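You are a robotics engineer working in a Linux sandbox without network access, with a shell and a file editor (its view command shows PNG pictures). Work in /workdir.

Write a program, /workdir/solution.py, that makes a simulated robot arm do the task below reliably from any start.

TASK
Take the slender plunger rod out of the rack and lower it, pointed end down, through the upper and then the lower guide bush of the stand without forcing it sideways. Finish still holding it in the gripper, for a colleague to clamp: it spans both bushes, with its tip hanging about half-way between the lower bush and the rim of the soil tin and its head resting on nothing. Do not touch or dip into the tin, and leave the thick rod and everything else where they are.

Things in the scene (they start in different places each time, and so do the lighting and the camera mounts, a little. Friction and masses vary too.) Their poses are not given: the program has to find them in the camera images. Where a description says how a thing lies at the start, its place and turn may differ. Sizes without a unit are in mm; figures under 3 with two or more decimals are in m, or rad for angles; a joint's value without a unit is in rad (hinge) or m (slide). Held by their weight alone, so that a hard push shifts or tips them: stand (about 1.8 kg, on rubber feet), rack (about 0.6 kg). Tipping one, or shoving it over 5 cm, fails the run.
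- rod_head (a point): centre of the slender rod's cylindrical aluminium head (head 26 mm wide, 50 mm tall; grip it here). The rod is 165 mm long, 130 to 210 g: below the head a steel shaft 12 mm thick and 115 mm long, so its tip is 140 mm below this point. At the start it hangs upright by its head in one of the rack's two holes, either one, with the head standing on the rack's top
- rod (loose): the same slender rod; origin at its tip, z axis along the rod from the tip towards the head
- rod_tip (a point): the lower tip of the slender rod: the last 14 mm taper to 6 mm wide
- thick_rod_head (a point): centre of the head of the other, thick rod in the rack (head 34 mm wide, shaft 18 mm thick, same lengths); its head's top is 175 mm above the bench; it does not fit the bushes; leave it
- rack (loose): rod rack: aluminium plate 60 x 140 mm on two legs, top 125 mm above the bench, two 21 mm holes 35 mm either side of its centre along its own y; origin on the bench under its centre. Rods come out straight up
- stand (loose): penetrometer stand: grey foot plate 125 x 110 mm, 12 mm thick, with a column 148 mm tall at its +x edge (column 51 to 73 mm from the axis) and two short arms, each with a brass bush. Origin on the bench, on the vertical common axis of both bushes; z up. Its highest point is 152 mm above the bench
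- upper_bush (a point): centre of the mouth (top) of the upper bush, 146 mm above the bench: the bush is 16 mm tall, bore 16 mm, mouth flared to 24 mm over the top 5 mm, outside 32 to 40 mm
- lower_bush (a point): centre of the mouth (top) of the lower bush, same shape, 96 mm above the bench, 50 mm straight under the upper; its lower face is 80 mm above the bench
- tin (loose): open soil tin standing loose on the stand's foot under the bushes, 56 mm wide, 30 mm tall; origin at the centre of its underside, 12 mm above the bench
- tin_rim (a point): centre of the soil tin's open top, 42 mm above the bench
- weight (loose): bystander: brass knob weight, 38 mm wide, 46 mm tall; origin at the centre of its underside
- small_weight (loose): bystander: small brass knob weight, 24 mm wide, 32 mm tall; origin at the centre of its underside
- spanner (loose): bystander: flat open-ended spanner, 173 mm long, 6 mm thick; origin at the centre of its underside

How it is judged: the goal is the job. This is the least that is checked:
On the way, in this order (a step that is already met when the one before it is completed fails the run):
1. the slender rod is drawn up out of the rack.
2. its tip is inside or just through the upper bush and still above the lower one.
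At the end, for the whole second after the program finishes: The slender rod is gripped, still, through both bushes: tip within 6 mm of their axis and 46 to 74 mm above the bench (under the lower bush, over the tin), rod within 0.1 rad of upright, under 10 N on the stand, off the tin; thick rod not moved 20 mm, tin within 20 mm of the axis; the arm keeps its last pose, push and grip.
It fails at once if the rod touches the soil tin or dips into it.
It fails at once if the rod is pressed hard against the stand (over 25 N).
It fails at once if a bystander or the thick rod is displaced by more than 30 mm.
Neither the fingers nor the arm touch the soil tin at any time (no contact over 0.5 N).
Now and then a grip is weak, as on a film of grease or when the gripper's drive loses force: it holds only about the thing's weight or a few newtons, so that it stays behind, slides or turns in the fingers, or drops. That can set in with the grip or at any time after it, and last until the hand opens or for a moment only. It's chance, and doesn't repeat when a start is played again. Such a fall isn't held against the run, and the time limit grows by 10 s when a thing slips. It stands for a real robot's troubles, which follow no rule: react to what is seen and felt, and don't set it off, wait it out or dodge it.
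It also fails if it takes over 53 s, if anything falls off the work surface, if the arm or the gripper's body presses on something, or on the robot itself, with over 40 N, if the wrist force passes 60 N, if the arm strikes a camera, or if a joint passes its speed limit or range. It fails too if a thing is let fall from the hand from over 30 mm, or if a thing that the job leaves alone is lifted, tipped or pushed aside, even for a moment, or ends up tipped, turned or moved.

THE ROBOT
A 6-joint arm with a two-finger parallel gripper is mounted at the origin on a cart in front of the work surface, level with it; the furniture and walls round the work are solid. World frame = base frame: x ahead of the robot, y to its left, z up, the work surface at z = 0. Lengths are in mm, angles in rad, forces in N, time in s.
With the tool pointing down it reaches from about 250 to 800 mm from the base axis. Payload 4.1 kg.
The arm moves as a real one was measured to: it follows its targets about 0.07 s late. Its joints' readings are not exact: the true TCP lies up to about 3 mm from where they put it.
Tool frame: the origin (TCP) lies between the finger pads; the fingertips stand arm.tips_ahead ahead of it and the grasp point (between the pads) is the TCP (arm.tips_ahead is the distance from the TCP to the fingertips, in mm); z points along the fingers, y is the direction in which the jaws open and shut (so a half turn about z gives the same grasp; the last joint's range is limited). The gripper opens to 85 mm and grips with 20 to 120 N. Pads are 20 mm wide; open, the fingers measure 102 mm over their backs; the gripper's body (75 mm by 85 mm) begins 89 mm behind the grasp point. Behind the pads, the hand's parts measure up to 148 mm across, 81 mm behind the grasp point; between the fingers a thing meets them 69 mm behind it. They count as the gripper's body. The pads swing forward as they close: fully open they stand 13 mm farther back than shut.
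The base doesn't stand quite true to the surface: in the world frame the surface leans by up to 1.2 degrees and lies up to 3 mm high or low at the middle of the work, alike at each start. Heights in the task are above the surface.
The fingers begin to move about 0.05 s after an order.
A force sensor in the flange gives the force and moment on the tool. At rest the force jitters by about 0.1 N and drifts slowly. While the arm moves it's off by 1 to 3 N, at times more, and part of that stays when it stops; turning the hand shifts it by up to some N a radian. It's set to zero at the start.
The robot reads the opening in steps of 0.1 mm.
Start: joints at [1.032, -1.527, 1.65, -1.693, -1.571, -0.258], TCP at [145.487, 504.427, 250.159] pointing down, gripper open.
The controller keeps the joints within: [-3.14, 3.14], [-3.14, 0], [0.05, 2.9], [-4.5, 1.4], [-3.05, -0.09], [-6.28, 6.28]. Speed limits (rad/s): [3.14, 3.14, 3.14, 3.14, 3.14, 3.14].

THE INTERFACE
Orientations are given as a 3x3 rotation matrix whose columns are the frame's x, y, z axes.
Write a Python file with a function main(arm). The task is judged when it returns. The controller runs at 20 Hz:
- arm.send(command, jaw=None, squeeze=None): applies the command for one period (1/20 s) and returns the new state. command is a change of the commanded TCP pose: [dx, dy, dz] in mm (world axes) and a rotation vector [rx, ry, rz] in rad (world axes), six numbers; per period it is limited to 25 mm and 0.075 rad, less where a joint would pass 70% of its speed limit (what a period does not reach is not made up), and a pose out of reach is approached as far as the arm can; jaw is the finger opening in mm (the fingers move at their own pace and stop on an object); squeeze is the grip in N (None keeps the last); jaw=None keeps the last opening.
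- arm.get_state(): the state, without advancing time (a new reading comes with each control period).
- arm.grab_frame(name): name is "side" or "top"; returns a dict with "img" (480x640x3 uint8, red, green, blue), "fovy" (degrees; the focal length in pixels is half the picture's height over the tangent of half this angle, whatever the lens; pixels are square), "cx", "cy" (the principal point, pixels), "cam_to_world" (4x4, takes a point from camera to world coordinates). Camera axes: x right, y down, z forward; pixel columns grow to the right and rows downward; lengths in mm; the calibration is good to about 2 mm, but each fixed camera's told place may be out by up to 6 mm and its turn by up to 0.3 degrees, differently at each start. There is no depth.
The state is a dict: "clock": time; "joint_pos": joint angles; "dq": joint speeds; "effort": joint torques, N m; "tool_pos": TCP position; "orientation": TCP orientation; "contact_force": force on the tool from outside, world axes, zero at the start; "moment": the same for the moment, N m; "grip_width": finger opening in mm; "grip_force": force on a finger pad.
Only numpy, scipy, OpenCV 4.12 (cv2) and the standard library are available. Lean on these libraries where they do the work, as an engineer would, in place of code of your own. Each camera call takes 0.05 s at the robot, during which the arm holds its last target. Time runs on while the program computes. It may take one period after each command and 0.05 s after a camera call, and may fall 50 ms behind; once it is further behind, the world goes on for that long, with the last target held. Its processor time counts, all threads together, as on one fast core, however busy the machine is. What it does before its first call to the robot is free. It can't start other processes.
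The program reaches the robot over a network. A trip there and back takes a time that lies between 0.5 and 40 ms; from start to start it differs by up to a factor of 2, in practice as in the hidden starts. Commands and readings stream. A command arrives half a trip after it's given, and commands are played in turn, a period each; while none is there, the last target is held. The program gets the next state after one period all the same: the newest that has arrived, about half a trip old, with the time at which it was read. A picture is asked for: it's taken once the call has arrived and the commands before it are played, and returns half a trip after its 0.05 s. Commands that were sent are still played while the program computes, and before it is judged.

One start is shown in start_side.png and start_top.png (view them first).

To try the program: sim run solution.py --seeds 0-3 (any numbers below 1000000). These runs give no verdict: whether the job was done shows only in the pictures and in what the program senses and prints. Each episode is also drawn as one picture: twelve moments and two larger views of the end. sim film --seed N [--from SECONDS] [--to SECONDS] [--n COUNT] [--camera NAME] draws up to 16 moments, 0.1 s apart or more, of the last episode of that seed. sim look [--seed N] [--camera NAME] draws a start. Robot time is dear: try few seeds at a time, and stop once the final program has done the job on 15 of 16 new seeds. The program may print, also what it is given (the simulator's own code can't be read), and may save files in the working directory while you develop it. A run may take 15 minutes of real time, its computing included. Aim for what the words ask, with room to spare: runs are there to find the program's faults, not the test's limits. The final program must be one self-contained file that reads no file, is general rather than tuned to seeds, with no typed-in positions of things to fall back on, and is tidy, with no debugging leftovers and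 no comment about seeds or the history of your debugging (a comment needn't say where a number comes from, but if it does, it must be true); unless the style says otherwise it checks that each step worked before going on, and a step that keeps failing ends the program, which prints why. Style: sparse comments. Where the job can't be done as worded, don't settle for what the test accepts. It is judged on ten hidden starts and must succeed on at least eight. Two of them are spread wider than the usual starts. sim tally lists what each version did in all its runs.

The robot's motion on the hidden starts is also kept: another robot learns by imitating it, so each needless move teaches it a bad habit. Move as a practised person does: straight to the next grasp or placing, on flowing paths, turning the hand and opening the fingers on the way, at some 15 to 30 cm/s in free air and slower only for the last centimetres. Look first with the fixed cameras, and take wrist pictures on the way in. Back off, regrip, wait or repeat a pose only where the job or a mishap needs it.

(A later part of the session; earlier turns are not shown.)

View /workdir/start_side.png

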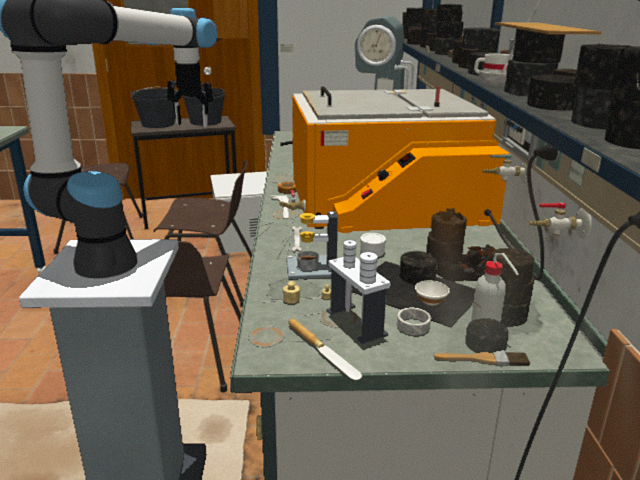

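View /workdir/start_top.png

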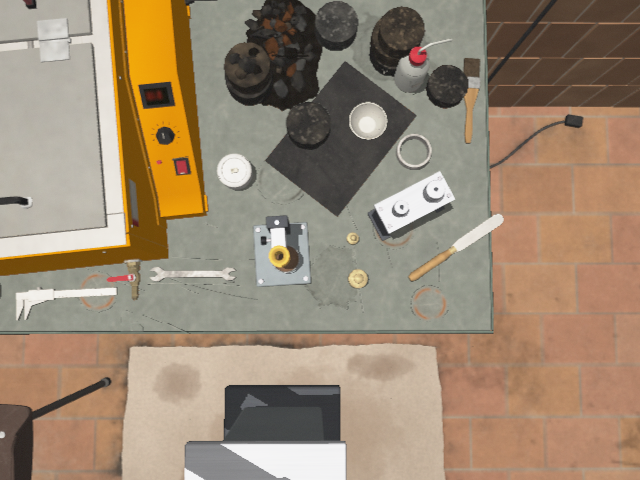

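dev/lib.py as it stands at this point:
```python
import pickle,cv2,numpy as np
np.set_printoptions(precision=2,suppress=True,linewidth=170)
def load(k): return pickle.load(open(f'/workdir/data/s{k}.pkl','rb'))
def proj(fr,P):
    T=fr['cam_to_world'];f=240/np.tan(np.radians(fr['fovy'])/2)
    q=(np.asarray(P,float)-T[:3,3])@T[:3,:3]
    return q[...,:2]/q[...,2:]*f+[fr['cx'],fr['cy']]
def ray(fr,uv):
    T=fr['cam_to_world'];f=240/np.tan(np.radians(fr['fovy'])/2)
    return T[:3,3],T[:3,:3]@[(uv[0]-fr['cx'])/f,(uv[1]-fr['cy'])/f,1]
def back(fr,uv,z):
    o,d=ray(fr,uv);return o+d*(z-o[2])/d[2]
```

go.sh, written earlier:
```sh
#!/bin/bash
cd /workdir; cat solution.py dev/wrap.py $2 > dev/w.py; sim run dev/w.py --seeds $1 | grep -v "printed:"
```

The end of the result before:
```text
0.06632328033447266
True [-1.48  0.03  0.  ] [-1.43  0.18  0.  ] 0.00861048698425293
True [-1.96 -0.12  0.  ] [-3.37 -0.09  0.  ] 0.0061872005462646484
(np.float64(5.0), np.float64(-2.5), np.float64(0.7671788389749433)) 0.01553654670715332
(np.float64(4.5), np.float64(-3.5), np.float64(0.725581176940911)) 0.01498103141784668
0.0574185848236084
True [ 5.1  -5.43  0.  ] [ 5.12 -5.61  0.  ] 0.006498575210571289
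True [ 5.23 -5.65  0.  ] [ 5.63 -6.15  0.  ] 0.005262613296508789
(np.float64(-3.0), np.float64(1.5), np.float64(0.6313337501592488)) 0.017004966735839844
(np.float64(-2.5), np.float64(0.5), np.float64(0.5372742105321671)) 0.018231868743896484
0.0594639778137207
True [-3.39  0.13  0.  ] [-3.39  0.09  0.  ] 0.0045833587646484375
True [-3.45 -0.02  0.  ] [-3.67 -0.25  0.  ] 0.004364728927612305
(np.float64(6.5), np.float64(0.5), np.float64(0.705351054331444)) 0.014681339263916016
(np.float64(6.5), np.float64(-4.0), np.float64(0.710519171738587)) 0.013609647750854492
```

```bash
cd /workdir; dev/go.sh 2-7
```

```text
seed 2: ran (11.68 s, 0.06 s of it while the program computed)
  peaks (forces smoothed over 0.04 s; joint_speed as a share of its limit): {'wrist_N': 5.49, 'joint_speed': 0.28}
    cap True [-3.61  0.3   0.  ]
    width 22.04
    cap True
    side [ -0.08  -0.22 -17.85] 1.5 0.5 0.7771349332868207
    end 0.6934516364857584 [-0.19 -0.09  0.07 -0.    0.01 -0.01] [479.6   58.02 146.  ] (np.float64(0.5), np.float64(-2.0), np.float64(0.6959037858519865))
    log r002_609 grip [22.04 79.2 ] [22.04 79.9 ]
seed 3: ran (10.81 s, 0.06 s of it while the program computed)
  peaks (forces smoothed over 0.04 s; joint_speed as a share of its limit): {'wrist_N': 6.5, 'joint_speed': 0.29}
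    cap True [ 0.49  4.43 -0.  ]
    width 22.272
    cap True
    side [ -0.25   0.13 -17.79] 1.0 0.5 0.6995143929259933
    end 0.14745989162235573 [ 0.16 -0.11 -0.74 -0.01  0.    0.  ] [ 511.31 -245.42  146.  ] (np.float64(0.0), np.float64(0.5), np.float64(0.6052369192230588))
    log r000_190 grip [22.16 78.64] [22.27 79.04]
seed 4: ran (11.43 s, 0.06 s of it while the program computed)
  peaks (forces smoothed over 0.04 s; joint_speed as a share of its limit): {'wrist_N': 4.87, 'joint_speed': 0.28}
    cap True [ 7.38 -2.13  0.  ]
    width 22.156
    cap True
    side [ -0.41   0.15 -17.84] 2.5 0.5 0.6185031044479059
    end 0.14784608910586228 [-0.15  0.03 -0.43  0.01  0.01 -0.  ] [524.1 -76.5 146. ] (np.float64(-0.5), np.float64(-0.5), np.float64(0.607986259467785))
    log r001_121 grip [22.16 79.24] [22.16 79.82]
seed 5: ran (11.59 s, 0.06 s of it while the program computed)
  peaks (forces smoothed over 0.04 s; joint_speed as a share of its limit): {'wrist_N': 5.82, 'joint_speed': 0.26}
    cap True [1.13 1.98 0.  ]
    width 22.272
    cap True
    side [  1.59  -1.53 -17.75] 0.5 2.0 0.7833457258104256
    end 0.16707834887065254 [ 0.85 -0.34 -0.11  0.01 -0.02  0.01] [ 463.08 -381.91  146.  ] (np.float64(-0.5), np.float64(-2.5), np.float64(0.46369394821953963))
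    log r003_481 grip [22.27 78.71] [22.27 79.35]
seed 6: ran (11.37 s, 0.06 s of it while the program computed)
  peaks (forces smoothed over 0.04 s; joint_speed as a share of its limit): {'wrist_N': 6.71, 'joint_speed': 0.32}
    cap True [1.38 2.49 0.  ]
    width 21.924
    cap True
    side [  0.43  -0.27 -17.78] 6.0 -18.0 0.6002582852131889
    end 1.5169203223696568 [-0.36  0.16 -0.55 -0.02 -0.02  0.01] [532.05  34.88 146.  ] (np.float64(-1.5), np.float64(4.5), np.float64(0.5771371323458714))
    log r004_242 grip [20.3  17.94] [24.71 85.72]
seed 7: ran (11.03 s, 0.06 s of it while the program computed)
  peaks (forces smoothed over 0.04 s; joint_speed as a share of its limit): {'wrist_N': 6.19, 'joint_speed': 0.27}
    cap True [1.37 1.17 0.  ]
    width 22.156
    cap True
    side [  0.3   -0.08 -17.78] 4.5 -3.5 0.4972975329524586
    end 0.13894558376392072 [-0.18  0.09 -0.11  0.01  0.01  0.  ] [ 534.83 -276.36  146.  ] (np.float64(0.0), np.float64(-2.5), np.float64(0.477797503581593))
    log r005_847 grip [21.34  9.99] [25.17 85.64]
seed 2 drawn, picture: /workdir/pics/film_31_2.png
seed 3 drawn, picture: /workdir/pics/film_31_3.png
seed 4 drawn, picture: /workdir/pics/film_31_4.png
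seed 5 drawn, picture: /workdir/pics/film_31_5.png
seed 6 drawn, picture: /workdir/pics/film_31_6.png
seed 7 drawn, picture: /workdir/pics/film_31_7.png
6 run
```

```bash
cd /workdir; cat > dev/show.py <<'E'
import sys,glob;sys.path.insert(0,'dev')
from lib import *
log,pics=pickle.load(open(glob.glob(f'data/{sys.argv[1]}*')[0],'rb'))
a,b=float(sys.argv[2]),float(sys.argv[3]);n=int(sys.argv[4]) if len(sys.argv)>4 else 1
for c,j,s in log[::n]:
    if a<=s['clock']<=b:print(round(s['clock'],2),s['tool_pos'].round(1),s['contact_force'].round(1),s['moment'][:2],round(s['grip_width'],1),round(s['grip_force'],1))
E
python3 dev/show.py r004 4.0 11.5 | awk '{if(NR%2==0 || $NF<75 || $NF>81)print}'; echo; python3 dev/show.py r005 3 11.5 | awk '{if($NF>0 && ($NF<75 || $NF>81) || NR%6==0)print}'
```

View /workdir/pics/film_31_6.png

```text
4.04 [ 436.9 -251.9  214. ] [-1.7  0.4  0.7] [0.01 0.05] 56.0 0.0
4.09 [ 437.  -251.7  211.6] [-1.8 -0.   0.8] [0.01 0.05] 56.0 0.0
4.14 [ 437.2 -251.4  207.8] [-1.7  0.5  1.1] [0.   0.04] 56.0 0.0
4.19 [ 437.4 -251.1  202.7] [-0.9  1.1  1.1] [0.02 0.04] 56.0 0.0
4.24 [ 437.6 -250.7  196.3] [-1.3  0.8  0.7] [0.01 0.05] 56.0 0.0
4.29 [ 437.8 -250.3  189.3] [-1.6  0.8  1. ] [0.02 0.04] 56.0 0.0
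4.34 [ 437.9 -250.   182. ] [-1.4  1.2  0.2] [0.03 0.04] 56.0 0.0
4.39 [ 438.  -249.8  174.8] [-2.1  1.2 -0.2] [0.02 0.05] 56.0 0.0
4.44 [ 438.  -249.6  168.4] [-2.5  1.  -0.1] [0.01 0.05] 56.0 0.0
4.49 [ 438.  -249.5  162.9] [-1.2  0.1 -1. ] [0.02 0.04] 56.0 0.0
4.54 [ 438.  -249.4  158.9] [-2.1  0.4  0.2] [0.01 0.03] 56.0 0.0
4.59 [ 438.  -249.4  156.2] [-2.1 -0.1  0. ] [0.   0.05] 56.0 0.0
4.64 [ 438.  -249.5  154.8] [-1.5  0.6 -0.1] [0.02 0.05] 56.0 0.0
4.69 [ 438.  -249.5  154.1] [-1.9  0.5  0.3] [0.01 0.05] 56.0 0.0
4.74 [ 438.  -249.5  154. ] [-2.1  0.3  0.5] [0.02 0.05] 56.0 0.0
4.79 [ 438.1 -249.5  153.9] [-2.   0.2  0.5] [0.01 0.05] 51.3 0.0
4.84 [ 438.1 -249.5  154. ] [-1.9 -0.1  0.1] [0.02 0.05] 43.8 0.0
4.89 [ 438.1 -249.5  154. ] [-1.7  0.3  0.2] [0.02 0.06] 36.3 0.0
4.94 [ 438.  -249.5  154. ] [-4.  -0.1  1.3] [0.   0.49] 28.9 0.5
4.99 [ 438.2 -249.7  154.2] [-4.6  2.9 12.3] [0.77 0.73] 22.4 71.0
5.09 [ 438.3 -249.7  154.4] [-3.1  1.   6. ] [0.22 0.14] 21.9 80.1
5.19 [ 438.2 -249.6  154.5] [-1.8  0.3  0.9] [-0.07 -0.08] 21.9 79.6
5.24 [ 438.  -249.5  154.8] [-2.4 -0.  -1.7] [0.04 0.06] 24.5 26.1
5.29 [ 437.9 -249.4  156. ] [-2.   0.8 -2.6] [0.03 0.06] 24.5 23.8
5.34 [ 437.9 -249.4  158.3] [-1.8  0.7 -3.5] [0.04 0.07] 24.7 19.5
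5.39 [ 437.9 -249.3  162.1] [-1.7  0.4 -3.2] [0.04 0.06] 24.7 17.9
5.44 [ 437.9 -249.4  167.4] [-1.5  1.6 -3.9] [0.12 0.14] 22.7 40.3
5.49 [ 437.9 -249.3  174.2] [-1.3 -0.1 -2.5] [0.03 0.06] 20.3 85.5
5.54 [ 437.9 -249.4  182.5] [-1.4  0.  -2. ] [0.03 0.07] 20.3 85.5
5.59 [ 437.9 -249.4  192.4] [-1.4  0.7 -2.3] [0.05 0.07] 20.3 85.5
5.64 [ 438.  -249.4  203.7] [-1.8  1.4 -3. ] [0.05 0.07] 20.3 85.5
5.69 [ 438.  -249.5  216.2] [-2.8  1.3 -1.7] [0.05 0.07] 20.3 85.5
5.74 [ 438.1 -249.5  229.5] [-2.5  0.8 -1.8] [0.04 0.07] 20.3 85.5
5.79 [ 438.1 -249.5  243.4] [-2.8 -0.2 -1.8] [0.04 0.07] 20.3 85.5
5.84 [ 438.1 -249.6  257.3] [-2.2  0.4 -2.3] [0.06 0.07] 20.3 85.5
5.89 [ 438.2 -249.6  271. ] [-1.1 -0.5 -2.3] [0.02 0.07] 20.3 85.5
5.94 [ 438.3 -249.4  284. ] [-2.4  0.8 -1.1] [-0.03  0.11] 20.3 85.5
5.99 [ 438.6 -248.5  296. ] [-2.2  0.8 -1.4] [-0.09  0.11] 20.3 85.6
6.04 [ 439.3 -246.5  306.6] [-1.9 -0.6 -1.6] [-0.07  0.11] 20.3 85.6
6.09 [ 440.4 -243.3  315.8] [-3.  -1.3  0.2] [-0.08  0.12] 20.3 85.6
6.14 [ 441.8 -239.2  323.6] [-1.9 -0.  -1.4] [-0.08  0.11] 20.3 85.6
6.19 [ 443.6 -234.   330. ] [-3.3 -0.4 -1.5] [-0.09  0.12] 20.3 85.6
6.24 [ 445.8 -227.6  335.3] [-2.2  0.2 -0.2] [-0.11  0.1 ] 20.3 85.6
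6.29 [ 448.3 -220.2  339.5] [-2.  -0.8 -0.6] [-0.13  0.11] 20.3 85.6
6.34 [ 451.4 -211.4  342.5] [-2.8 -0.2 -0.9] [-0.14  0.12] 20.3 85.6
6.39 [ 454.9 -201.4  344.3] [-2.6 -0.5 -1. ] [-0.11  0.12] 20.3 85.6
6.44 [ 458.8 -190.   345. ] [-2.3  0.1 -1.4] [-0.09  0.1 ] 20.3 85.6
6.49 [ 463.  -177.7  344.9] [-2.4  0.6 -2. ] [-0.04  0.09] 20.3 85.6
6.54 [ 467.4 -164.8  344.5] [-2.4 -0.4 -1.8] [-0.    0.06] 20.3 85.6
6.59 [ 472.  -151.6  344.1] [-2.5 -0.9 -2.6] [0.01 0.07] 20.3 85.6
6.64 [ 476.6 -138.4  343.7] [-2.8 -0.5 -2.5] [0.03 0.07] 20.3 85.6
6.69 [ 481.1 -125.1  343.4] [-1.7  0.  -1.7] [0.01 0.05] 20.3 85.6
6.74 [ 485.7 -111.9  343. ] [-1.4  0.8 -2.2] [0.02 0.06] 20.3 85.6
6.79 [490.3 -98.7 342.6] [-1.4 -0.2 -0.4] [0.02 0.06] 20.3 85.6
6.84 [494.8 -85.5 342.3] [-1.3 -0.  -1.1] [0.02 0.05] 20.3 85.6
6.89 [499.4 -72.2 341.9] [-2.1 -0.9 -1.6] [0.01 0.05] 20.3 85.6
6.94 [504.  -59.  341.5] [-1.7  1.  -0.8] [0.02 0.06] 20.3 85.6
6.99 [508.5 -45.8 341.2] [-2.6 -0.  -1.2] [0.03 0.06] 20.3 85.6
7.04 [513.1 -32.7 340.8] [-2.6  0.5 -1.1] [0.06 0.06] 20.3 85.6
7.09 [517.5 -19.9 340.2] [-2.4  0.8 -1.2] [0.09 0.03] 20.3 85.6
7.14 [521.6  -7.9 339.1] [-1.1  0.9 -1.1] [0.14 0.02] 20.3 85.6
7.19 [525.4   3.  337.3] [-1.3  1.  -1.6] [0.17 0.01] 20.3 85.6
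7.24 [528.6  12.5 334.6] [-2.2  1.4 -2.1] [ 0.19 -0.01] 20.3 85.6
7.29 [531.3  20.3 331.2] [-1.5  1.4 -0.5] [ 0.2  -0.01] 20.3 85.6
7.34 [533.4  26.4 327.1] [-1.5  0.8 -0.7] [ 0.18 -0.01] 20.3 85.6
7.39 [534.9  30.8 322.6] [-1.6  1.9 -1.1] [ 0.18 -0.02] 20.3 85.6
7.44 [535.8  33.6 318. ] [-1.3  0.8 -1.3] [ 0.16 -0.  ] 20.3 85.6
7.49 [536.2  35.1 313.9] [-1.3  0.4 -2.5] [0.09 0.01] 20.3 85.6
7.54 [536.4  35.6 310.9] [-1.3  0.3 -2.5] [0.05 0.03] 20.3 85.6
7.59 [536.5  35.8 309. ] [-2.3  0.  -1.7] [0.02 0.04] 20.3 85.6
7.64 [536.5  35.8 308.2] [-1.5  0.3 -2.3] [0.01 0.03] 20.3 85.6
7.82 [536.5  35.8 307.8] [-1.1  0.5 -1.1] [ 0.01 -0.03] 20.3 85.6
7.87 [536.   35.7 307.4] [-1.5  0.5 -0.4] [0.01 0.01] 20.3 85.6
7.92 [535.2  35.8 306.5] [-1.9  0.3 -1.4] [0.01 0.03] 20.3 85.6
7.97 [534.3  35.8 305.5] [-1.5  0.4 -1.3] [0.01 0.03] 20.3 85.6
8.02 [533.4  35.8 304.4] [-1.5  0.5 -1.7] [0.01 0.03] 20.3 85.6
8.07 [532.5  35.8 303.3] [-1.9  0.  -2. ] [0.01 0.04] 20.3 85.6
8.12 [531.6  35.8 302.2] [-2.2  0.2 -1.6] [0.01 0.09] 20.3 85.6
8.17 [531.1  35.8 301.1] [-1.9  0.4 -1.4] [0.01 0.08] 20.3 85.6
8.22 [531.   35.8 300.1] [-1.9  0.3 -1.2] [0.   0.05] 20.3 85.6
8.27 [530.9  35.8 298.9] [-1.5  0.3 -1.6] [0.02 0.04] 20.3 85.6
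8.32 [530.9  35.8 297.7] [-1.6  0.7 -1.2] [0.02 0.04] 20.3 85.6
8.37 [530.9  35.8 296.3] [-2.1  0.3 -1.3] [0.02 0.05] 20.3 85.6
8.42 [530.9  35.8 294.7] [-1.7  0.8 -1.3] [0.01 0.04] 20.3 85.6
8.47 [530.9  35.8 293. ] [-2.2  0.5 -1.7] [-0.01  0.01] 20.3 85.7
8.52 [531.   35.8 291. ] [-1.4  0.5 -0.8] [-0.14 -0.13] 20.3 85.7
8.57 [531.   35.8 288.9] [-1.   0.5 -0.5] [-0.25 -0.28] 20.3 85.7
8.62 [531.1  35.7 286.5] [-0.5 -0.3 -0.6] [-0.38 -0.44] 20.3 85.7
8.67 [531.2  35.6 284.1] [-0.8 -0.5 -1.5] [-0.4  -0.43] 20.3 85.7
8.72 [531.4  35.4 282.2] [-0.9 -0.3 -0.8] [-0.34 -0.35] 20.3 85.7
8.77 [531.6  35.2 280.5] [-1.4  0.1 -1. ] [-0.22 -0.21] 20.3 85.7
8.82 [531.8  35.1 278.6] [-1.9  0.  -0.7] [-0.12 -0.1 ] 20.3 85.7
8.87 [531.9  35.  276.4] [-1.8 -0.1 -0.8] [-0.06 -0.02] 20.3 85.7
8.92 [532.   34.9 273.9] [-1.8  0.4 -1.3] [-0.02  0.02] 20.3 85.7
8.97 [532.   34.9 271.1] [-1.2  0.8 -1.4] [0.   0.01] 20.3 85.7
9.02 [532.   34.9 268.3] [-1.1  1.2 -0.9] [-0.01  0.02] 20.3 85.7
9.07 [532.   34.9 265.6] [-1.5  0.7 -1.6] [-0.01  0.02] 20.3 85.7
9.12 [532.   34.9 262.8] [-1.7  0.6 -1.9] [0.   0.03] 20.3 85.7
9.17 [532.   34.9 260.1] [-2.   0.2 -1.1] [-0.    0.04] 20.3 85.7
9.22 [532.   34.9 257.3] [-1.5 -0.3 -1.6] [-0.    0.04] 20.3 85.7
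9.27 [532.   34.9 254.6] [-1.5 -0.3 -1.8] [-0.    0.04] 20.3 85.7
9.32 [532.   34.9 251.8] [-1.6 -0.  -1.2] [0.01 0.04] 20.3 85.7
9.37 [532.   34.9 249.1] [-1.2  0.2 -1.6] [0.01 0.04] 20.3 85.7
9.42 [532.   34.9 246.3] [-1.2  0.2 -2. ] [0.   0.03] 20.3 85.7
9.47 [532.   34.9 243.6] [-1.9  0.3 -1.4] [0.01 0.04] 20.3 85.7
9.52 [532.   34.9 240.8] [-2.   0.  -1.4] [0.   0.03] 20.3 85.7
9.57 [532.   34.9 238.1] [-1.2  0.8 -1.5] [0.01 0.03] 20.3 85.7
9.62 [532.   34.9 235.3] [-1.6  0.4 -1.1] [0.   0.04] 20.3 85.7
9.67 [531.9  34.9 232.6] [-1.2  0.2 -1.6] [0.01 0.03] 20.3 85.7
9.72 [531.9  34.9 230.1] [-1.7  0.3 -2.5] [-0.    0.03] 20.3 85.7
9.77 [531.9  34.9 227.9] [-1.9  0.2 -1.9] [-0.01  0.01] 20.3 85.7
9.82 [531.9  34.9 226.4] [-2.   0.5 -1.9] [-0.01  0.02] 20.3 85.7
9.87 [531.9  34.9 225.1] [-2.1  0.7 -1.9] [-0.02  0.01] 20.3 85.7
9.92 [531.9  34.9 224.2] [-2.1  0.7 -1.8] [-0.02  0.01] 20.3 85.7
9.97 [531.9  34.9 223.5] [-1.9  0.8 -1.5] [-0.01  0.01] 20.3 85.7
10.02 [531.9  34.9 222.9] [-1.4  0.8 -1.7] [-0.  0.] 20.3 85.7

3.28 [ 543.9 -131.8  233.6] [ 0.3 -0.   0.7] [-0.07 -0.04] 56.0 0.0
3.58 [ 554.9 -149.6  216.9] [-0.9  1.4 -0.2] [0.02 0.02] 56.0 0.0
3.95 [ 555.4 -149.6  211.6] [-0.9  0.4  1.5] [0.03 0.03] 56.0 0.0
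4.25 [ 556.3 -148.7  174.8] [-0.5  0.4 -0.6] [0.03 0.02] 56.0 0.0
4.55 [ 556.4 -148.5  154.1] [-0.4  1.1  0.4] [0.04 0.02] 56.0 0.0
4.8 [ 556.4 -148.5  154. ] [-1.5  1.1  1.2] [0.05 0.18] 28.9 0.2
4.85 [ 556.7 -148.6  154.3] [-3.   2.5 11.2] [0.43 0.75] 22.4 72.9
5.1 [ 556.3 -148.4  155.9] [-0.7  1.7 -2.1] [0.04 0.01] 24.7 22.5
5.15 [ 556.3 -148.4  158.3] [-0.4  0.2 -2.1] [0.04 0.02] 25.2 10.0
5.2 [ 556.2 -148.4  162. ] [-0.9  0.6 -3. ] [0.04 0.03] 21.3 85.5
5.25 [ 556.2 -148.4  167.3] [-0.   0.3 -2.6] [0.03 0.02] 21.3 85.6
5.3 [ 556.2 -148.4  174.2] [-1.   0.1 -3.6] [0.04 0.02] 21.3 85.6
5.35 [ 556.3 -148.4  182.5] [-0.8 -0.2 -3.8] [0.03 0.02] 21.3 85.6
5.4 [ 556.3 -148.4  192.3] [-0.2  0.6 -3.6] [0.03 0.02] 21.3 85.6
5.45 [ 556.3 -148.5  203.6] [-0.2  1.4 -2.8] [0.04 0.01] 21.3 85.6
5.5 [ 556.4 -148.5  216.1] [-0.8  1.  -2.2] [0.03 0.03] 21.3 85.6
5.55 [ 556.4 -148.5  229.5] [-1.   1.  -2.4] [0.04 0.03] 21.3 85.6
5.6 [ 556.5 -148.5  243.3] [-0.3  1.  -3.4] [0.03 0.03] 21.3 85.6
5.65 [ 556.5 -148.6  257.3] [-0.9  0.3 -2.3] [0.03 0.02] 21.3 85.6
5.7 [ 556.6 -148.6  270.8] [-0.   0.3 -3.1] [0.05 0.02] 21.3 85.6
5.75 [ 556.5 -148.8  283.8] [-1.   1.5 -1.1] [0.14 0.02] 21.3 85.6
5.8 [ 556.4 -149.7  295.6] [-1.3  1.5 -1.4] [0.15 0.01] 21.3 85.6
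5.85 [ 556.2 -151.7  306.1] [-1.3  1.4 -0.2] [0.17 0.  ] 21.3 85.6
5.9 [ 555.7 -154.8  315.1] [-1.   1.6 -0.9] [0.16 0.  ] 21.3 85.6
5.95 [ 555.2 -159.   322.7] [-1.7  1.4 -1.8] [0.15 0.  ] 21.3 85.6
6.0 [ 554.4 -164.3  329. ] [-0.4  1.6 -1.6] [0.16 0.01] 21.3 85.6
6.05 [ 553.6 -170.6  334.1] [-0.6  2.4 -2.1] [0.17 0.01] 21.3 85.6
6.1 [ 552.5 -178.1  338.1] [-1.   1.3 -0.6] [ 0.18 -0.  ] 21.3 85.6
6.15 [ 551.4 -186.9  340.9] [-0.2  2.6 -1.3] [0.19 0.  ] 21.3 85.6
6.2 [ 550.  -197.1  342.6] [-0.3  2.6 -0.6] [0.18 0.01] 21.3 85.6
6.25 [ 548.5 -208.5  342.9] [-1.   2.8 -0.3] [0.12 0.02] 21.3 85.6
6.3 [ 546.8 -220.5  342.2] [-1.8  0.9 -0.7] [0.03 0.03] 21.3 85.6
6.35 [ 545.2 -232.6  340.6] [-0.4  0.1 -0.6] [-0.06  0.04] 21.3 85.6
6.4 [ 543.6 -243.8  338.2] [-0.1  0.1 -1.4] [-0.12  0.05] 21.3 85.6
6.45 [ 542.3 -253.6  335. ] [-0.2  0.3 -1. ] [-0.15  0.04] 21.3 85.6
6.5 [ 541.1 -261.5  331.2] [-1.   0.1 -0.7] [-0.14  0.07] 21.3 85.6
6.55 [ 540.3 -267.7  326.7] [-0.8  0.2 -1.2] [-0.15  0.05] 21.3 85.6
6.6 [ 539.7 -272.1  321.9] [-0.5 -0.7 -0.9] [-0.14  0.05] 21.3 85.6
6.65 [ 539.3 -274.7  317.2] [ 0.2  0.5 -1.1] [-0.09  0.03] 21.3 85.6
6.7 [ 539.  -275.9  313.3] [-1.   0.3 -2.1] [-0.03  0.03] 21.3 85.6
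6.75 [ 539.  -276.4  310.4] [-1.2  0.1 -2.3] [-0.    0.02] 21.3 85.6
6.8 [ 538.9 -276.5  308.8] [-0.9  0.5 -1.9] [0.03 0.02] 21.3 85.6
6.85 [ 539.  -276.6  308.1] [-0.5  0.6 -1.8] [0.04 0.02] 21.3 85.6
7.02 [ 539.  -276.6  307.8] [-0.1  1.  -0.8] [ 0.04 -0.04] 21.3 85.6
7.07 [ 538.5 -276.5  307.4] [-0.6  0.6 -0.9] [ 0.03 -0.01] 21.3 85.6
7.12 [ 537.7 -276.5  306.4] [-0.3  0.6 -0.8] [0.04 0.01] 21.3 85.6
7.17 [ 536.8 -276.5  305. ] [-0.6  0.9 -1.2] [0.04 0.02] 21.3 85.6
7.22 [ 535.9 -276.4  303.1] [-0.4  1.1 -0.9] [0.04 0.03] 21.3 85.6
7.27 [ 535.1 -276.3  301.2] [-0.6  0.9 -0.9] [0.04 0.07] 21.3 85.6
7.32 [ 534.8 -276.3  299.6] [-0.3  1.2 -1.2] [0.05 0.03] 21.3 85.6
7.37 [ 534.8 -276.3  298.1] [-0.6  1.4 -1.4] [0.04 0.03] 21.3 85.6
7.42 [ 534.8 -276.4  297. ] [-1.1  0.8 -1.3] [0.05 0.02] 21.3 85.6
7.47 [ 534.8 -276.3  295.8] [-0.3  0.7 -1.5] [0.05 0.02] 21.3 85.6
7.52 [ 534.8 -276.3  294.7] [-0.7  1.1 -1. ] [0.03 0.02] 21.3 85.6
7.57 [ 534.8 -276.3  293.6] [-0.6  0.5 -1. ] [0.04 0.02] 21.3 85.6
7.62 [ 534.8 -276.3  292.5] [-0.6  1.1 -1.4] [0.05 0.02] 21.3 85.6
7.67 [ 534.8 -276.3  291.4] [-0.5  1.3 -1.1] [0.05 0.02] 21.3 85.6
7.72 [ 534.8 -276.3  290.3] [-0.5  1.1 -1.4] [0.05 0.02] 21.3 85.6
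7.77 [ 534.8 -276.3  289.2] [-0.5  0.9 -1.2] [0.04 0.01] 21.3 85.6
7.82 [ 534.8 -276.3  288.1] [-0.3  1.6 -1.4] [0.05 0.02] 21.3 85.6
7.87 [ 534.8 -276.3  287. ] [-0.4  1.1 -1.2] [0.04 0.02] 21.3 85.6
7.92 [ 534.8 -276.3  285.9] [-0.8  0.9 -1.3] [0.04 0.02] 21.3 85.6
7.97 [ 534.8 -276.3  284.8] [-0.7  1.  -0.7] [0.04 0.02] 21.3 85.6
8.02 [ 534.8 -276.3  283.6] [-0.7  1.  -0.8] [0.04 0.01] 21.3 85.6
8.07 [ 534.8 -276.3  282.3] [-0.5  0.8 -1.4] [0.03 0.02] 21.3 85.6
8.12 [ 534.8 -276.3  280.8] [-1.2  1.  -1.6] [0.04 0.03] 21.3 85.6
8.17 [ 534.8 -276.3  279.1] [-1.2  0.8 -1.8] [0.03 0.02] 21.3 85.6
8.22 [ 534.8 -276.3  277.2] [-0.5  0.6 -1.4] [0.03 0.02] 21.3 85.6
8.27 [ 534.8 -276.3  275.1] [-0.7  0.4 -1. ] [0.03 0.02] 21.3 85.6
8.32 [ 534.8 -276.3  272.7] [-1.4  0.8 -1.3] [0.03 0.02] 21.3 85.6
8.37 [ 534.8 -276.3  270.1] [ 0.   0.7 -2.2] [0.04 0.01] 21.3 85.6
8.42 [ 534.8 -276.3  267.3] [-0.8  1.5 -1.5] [0.04 0.03] 21.3 85.6
8.47 [ 534.8 -276.3  264.6] [-0.3  1.2 -1.6] [0.03 0.02] 21.3 85.6
8.52 [ 534.8 -276.3  261.8] [-0.7  0.8 -1. ] [0.04 0.02] 21.3 85.6
8.57 [ 534.8 -276.3  259.1] [-0.8  0.9 -1. ] [0.03 0.02] 21.3 85.6
8.62 [ 534.8 -276.3  256.3] [-0.8  1.1 -1. ] [0.04 0.02] 21.3 85.6
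8.67 [ 534.8 -276.3  253.6] [-0.6  0.8 -1.1] [0.03 0.02] 21.3 85.6
8.72 [ 534.8 -276.3  250.8] [-0.3  0.7 -1.8] [0.04 0.01] 21.3 85.6
8.77 [ 534.8 -276.3  248.1] [-0.8 -0.2 -1.3] [0.04 0.02] 21.3 85.6
8.82 [ 534.8 -276.3  245.3] [-0.7  1.  -1.4] [0.04 0.02] 21.3 85.6
8.87 [ 534.8 -276.3  242.6] [-0.2  0.9 -1.7] [0.04 0.02] 21.3 85.6
8.92 [ 534.8 -276.3  239.8] [-0.5  0.5 -1.6] [0.04 0.02] 21.3 85.6
8.97 [ 534.8 -276.3  237.1] [-0.4  1.3 -1.4] [0.04 0.02] 21.3 85.6
9.02 [ 534.8 -276.3  234.3] [-0.8  1.6 -1. ] [0.04 0.02] 21.3 85.6
9.07 [ 534.8 -276.3  231.6] [-1.   1.1 -1.6] [0.03 0.02] 21.3 85.6
9.12 [ 534.8 -276.3  228.8] [-0.5  0.7 -1.8] [0.04 0.03] 21.3 85.6
9.17 [ 534.8 -276.3  226.1] [-0.   0.9 -2.2] [0.04 0.02] 21.3 85.6
9.22 [ 534.8 -276.3  223.3] [-0.4  0.4 -1.8] [0.03 0.02] 21.3 85.6
9.27 [ 534.8 -276.3  220.6] [-0.6  0.6 -2.3] [0.04 0.02] 21.3 85.6
9.32 [ 534.8 -276.3  217.9] [-0.8  0.6 -1.8] [0.03 0.02] 21.3 85.6
9.37 [ 534.7 -276.3  215.3] [-0.5  0.5 -1.8] [0.03 0.02] 21.3 85.6
9.42 [ 534.7 -276.3  213.3] [-1.1  0.9 -2. ] [0.03 0.02] 21.3 85.6
9.47 [ 534.8 -276.3  211.7] [-0.7  0.5 -1.7] [0.03 0.02] 21.3 85.6
9.52 [ 534.7 -276.3  210.5] [-1.   0.7 -1.4] [0.04 0.03] 21.3 85.6
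9.57 [ 534.7 -276.3  209.6] [-0.7  1.2 -1.6] [0.05 0.02] 21.3 85.6
9.62 [ 534.7 -276.3  208.9] [-0.6  1.5 -1.3] [0.05 0.02] 21.3 85.6
9.67 [ 534.8 -276.3  208.4] [-0.8  0.9 -1.2] [0.05 0.03] 21.3 85.6
```

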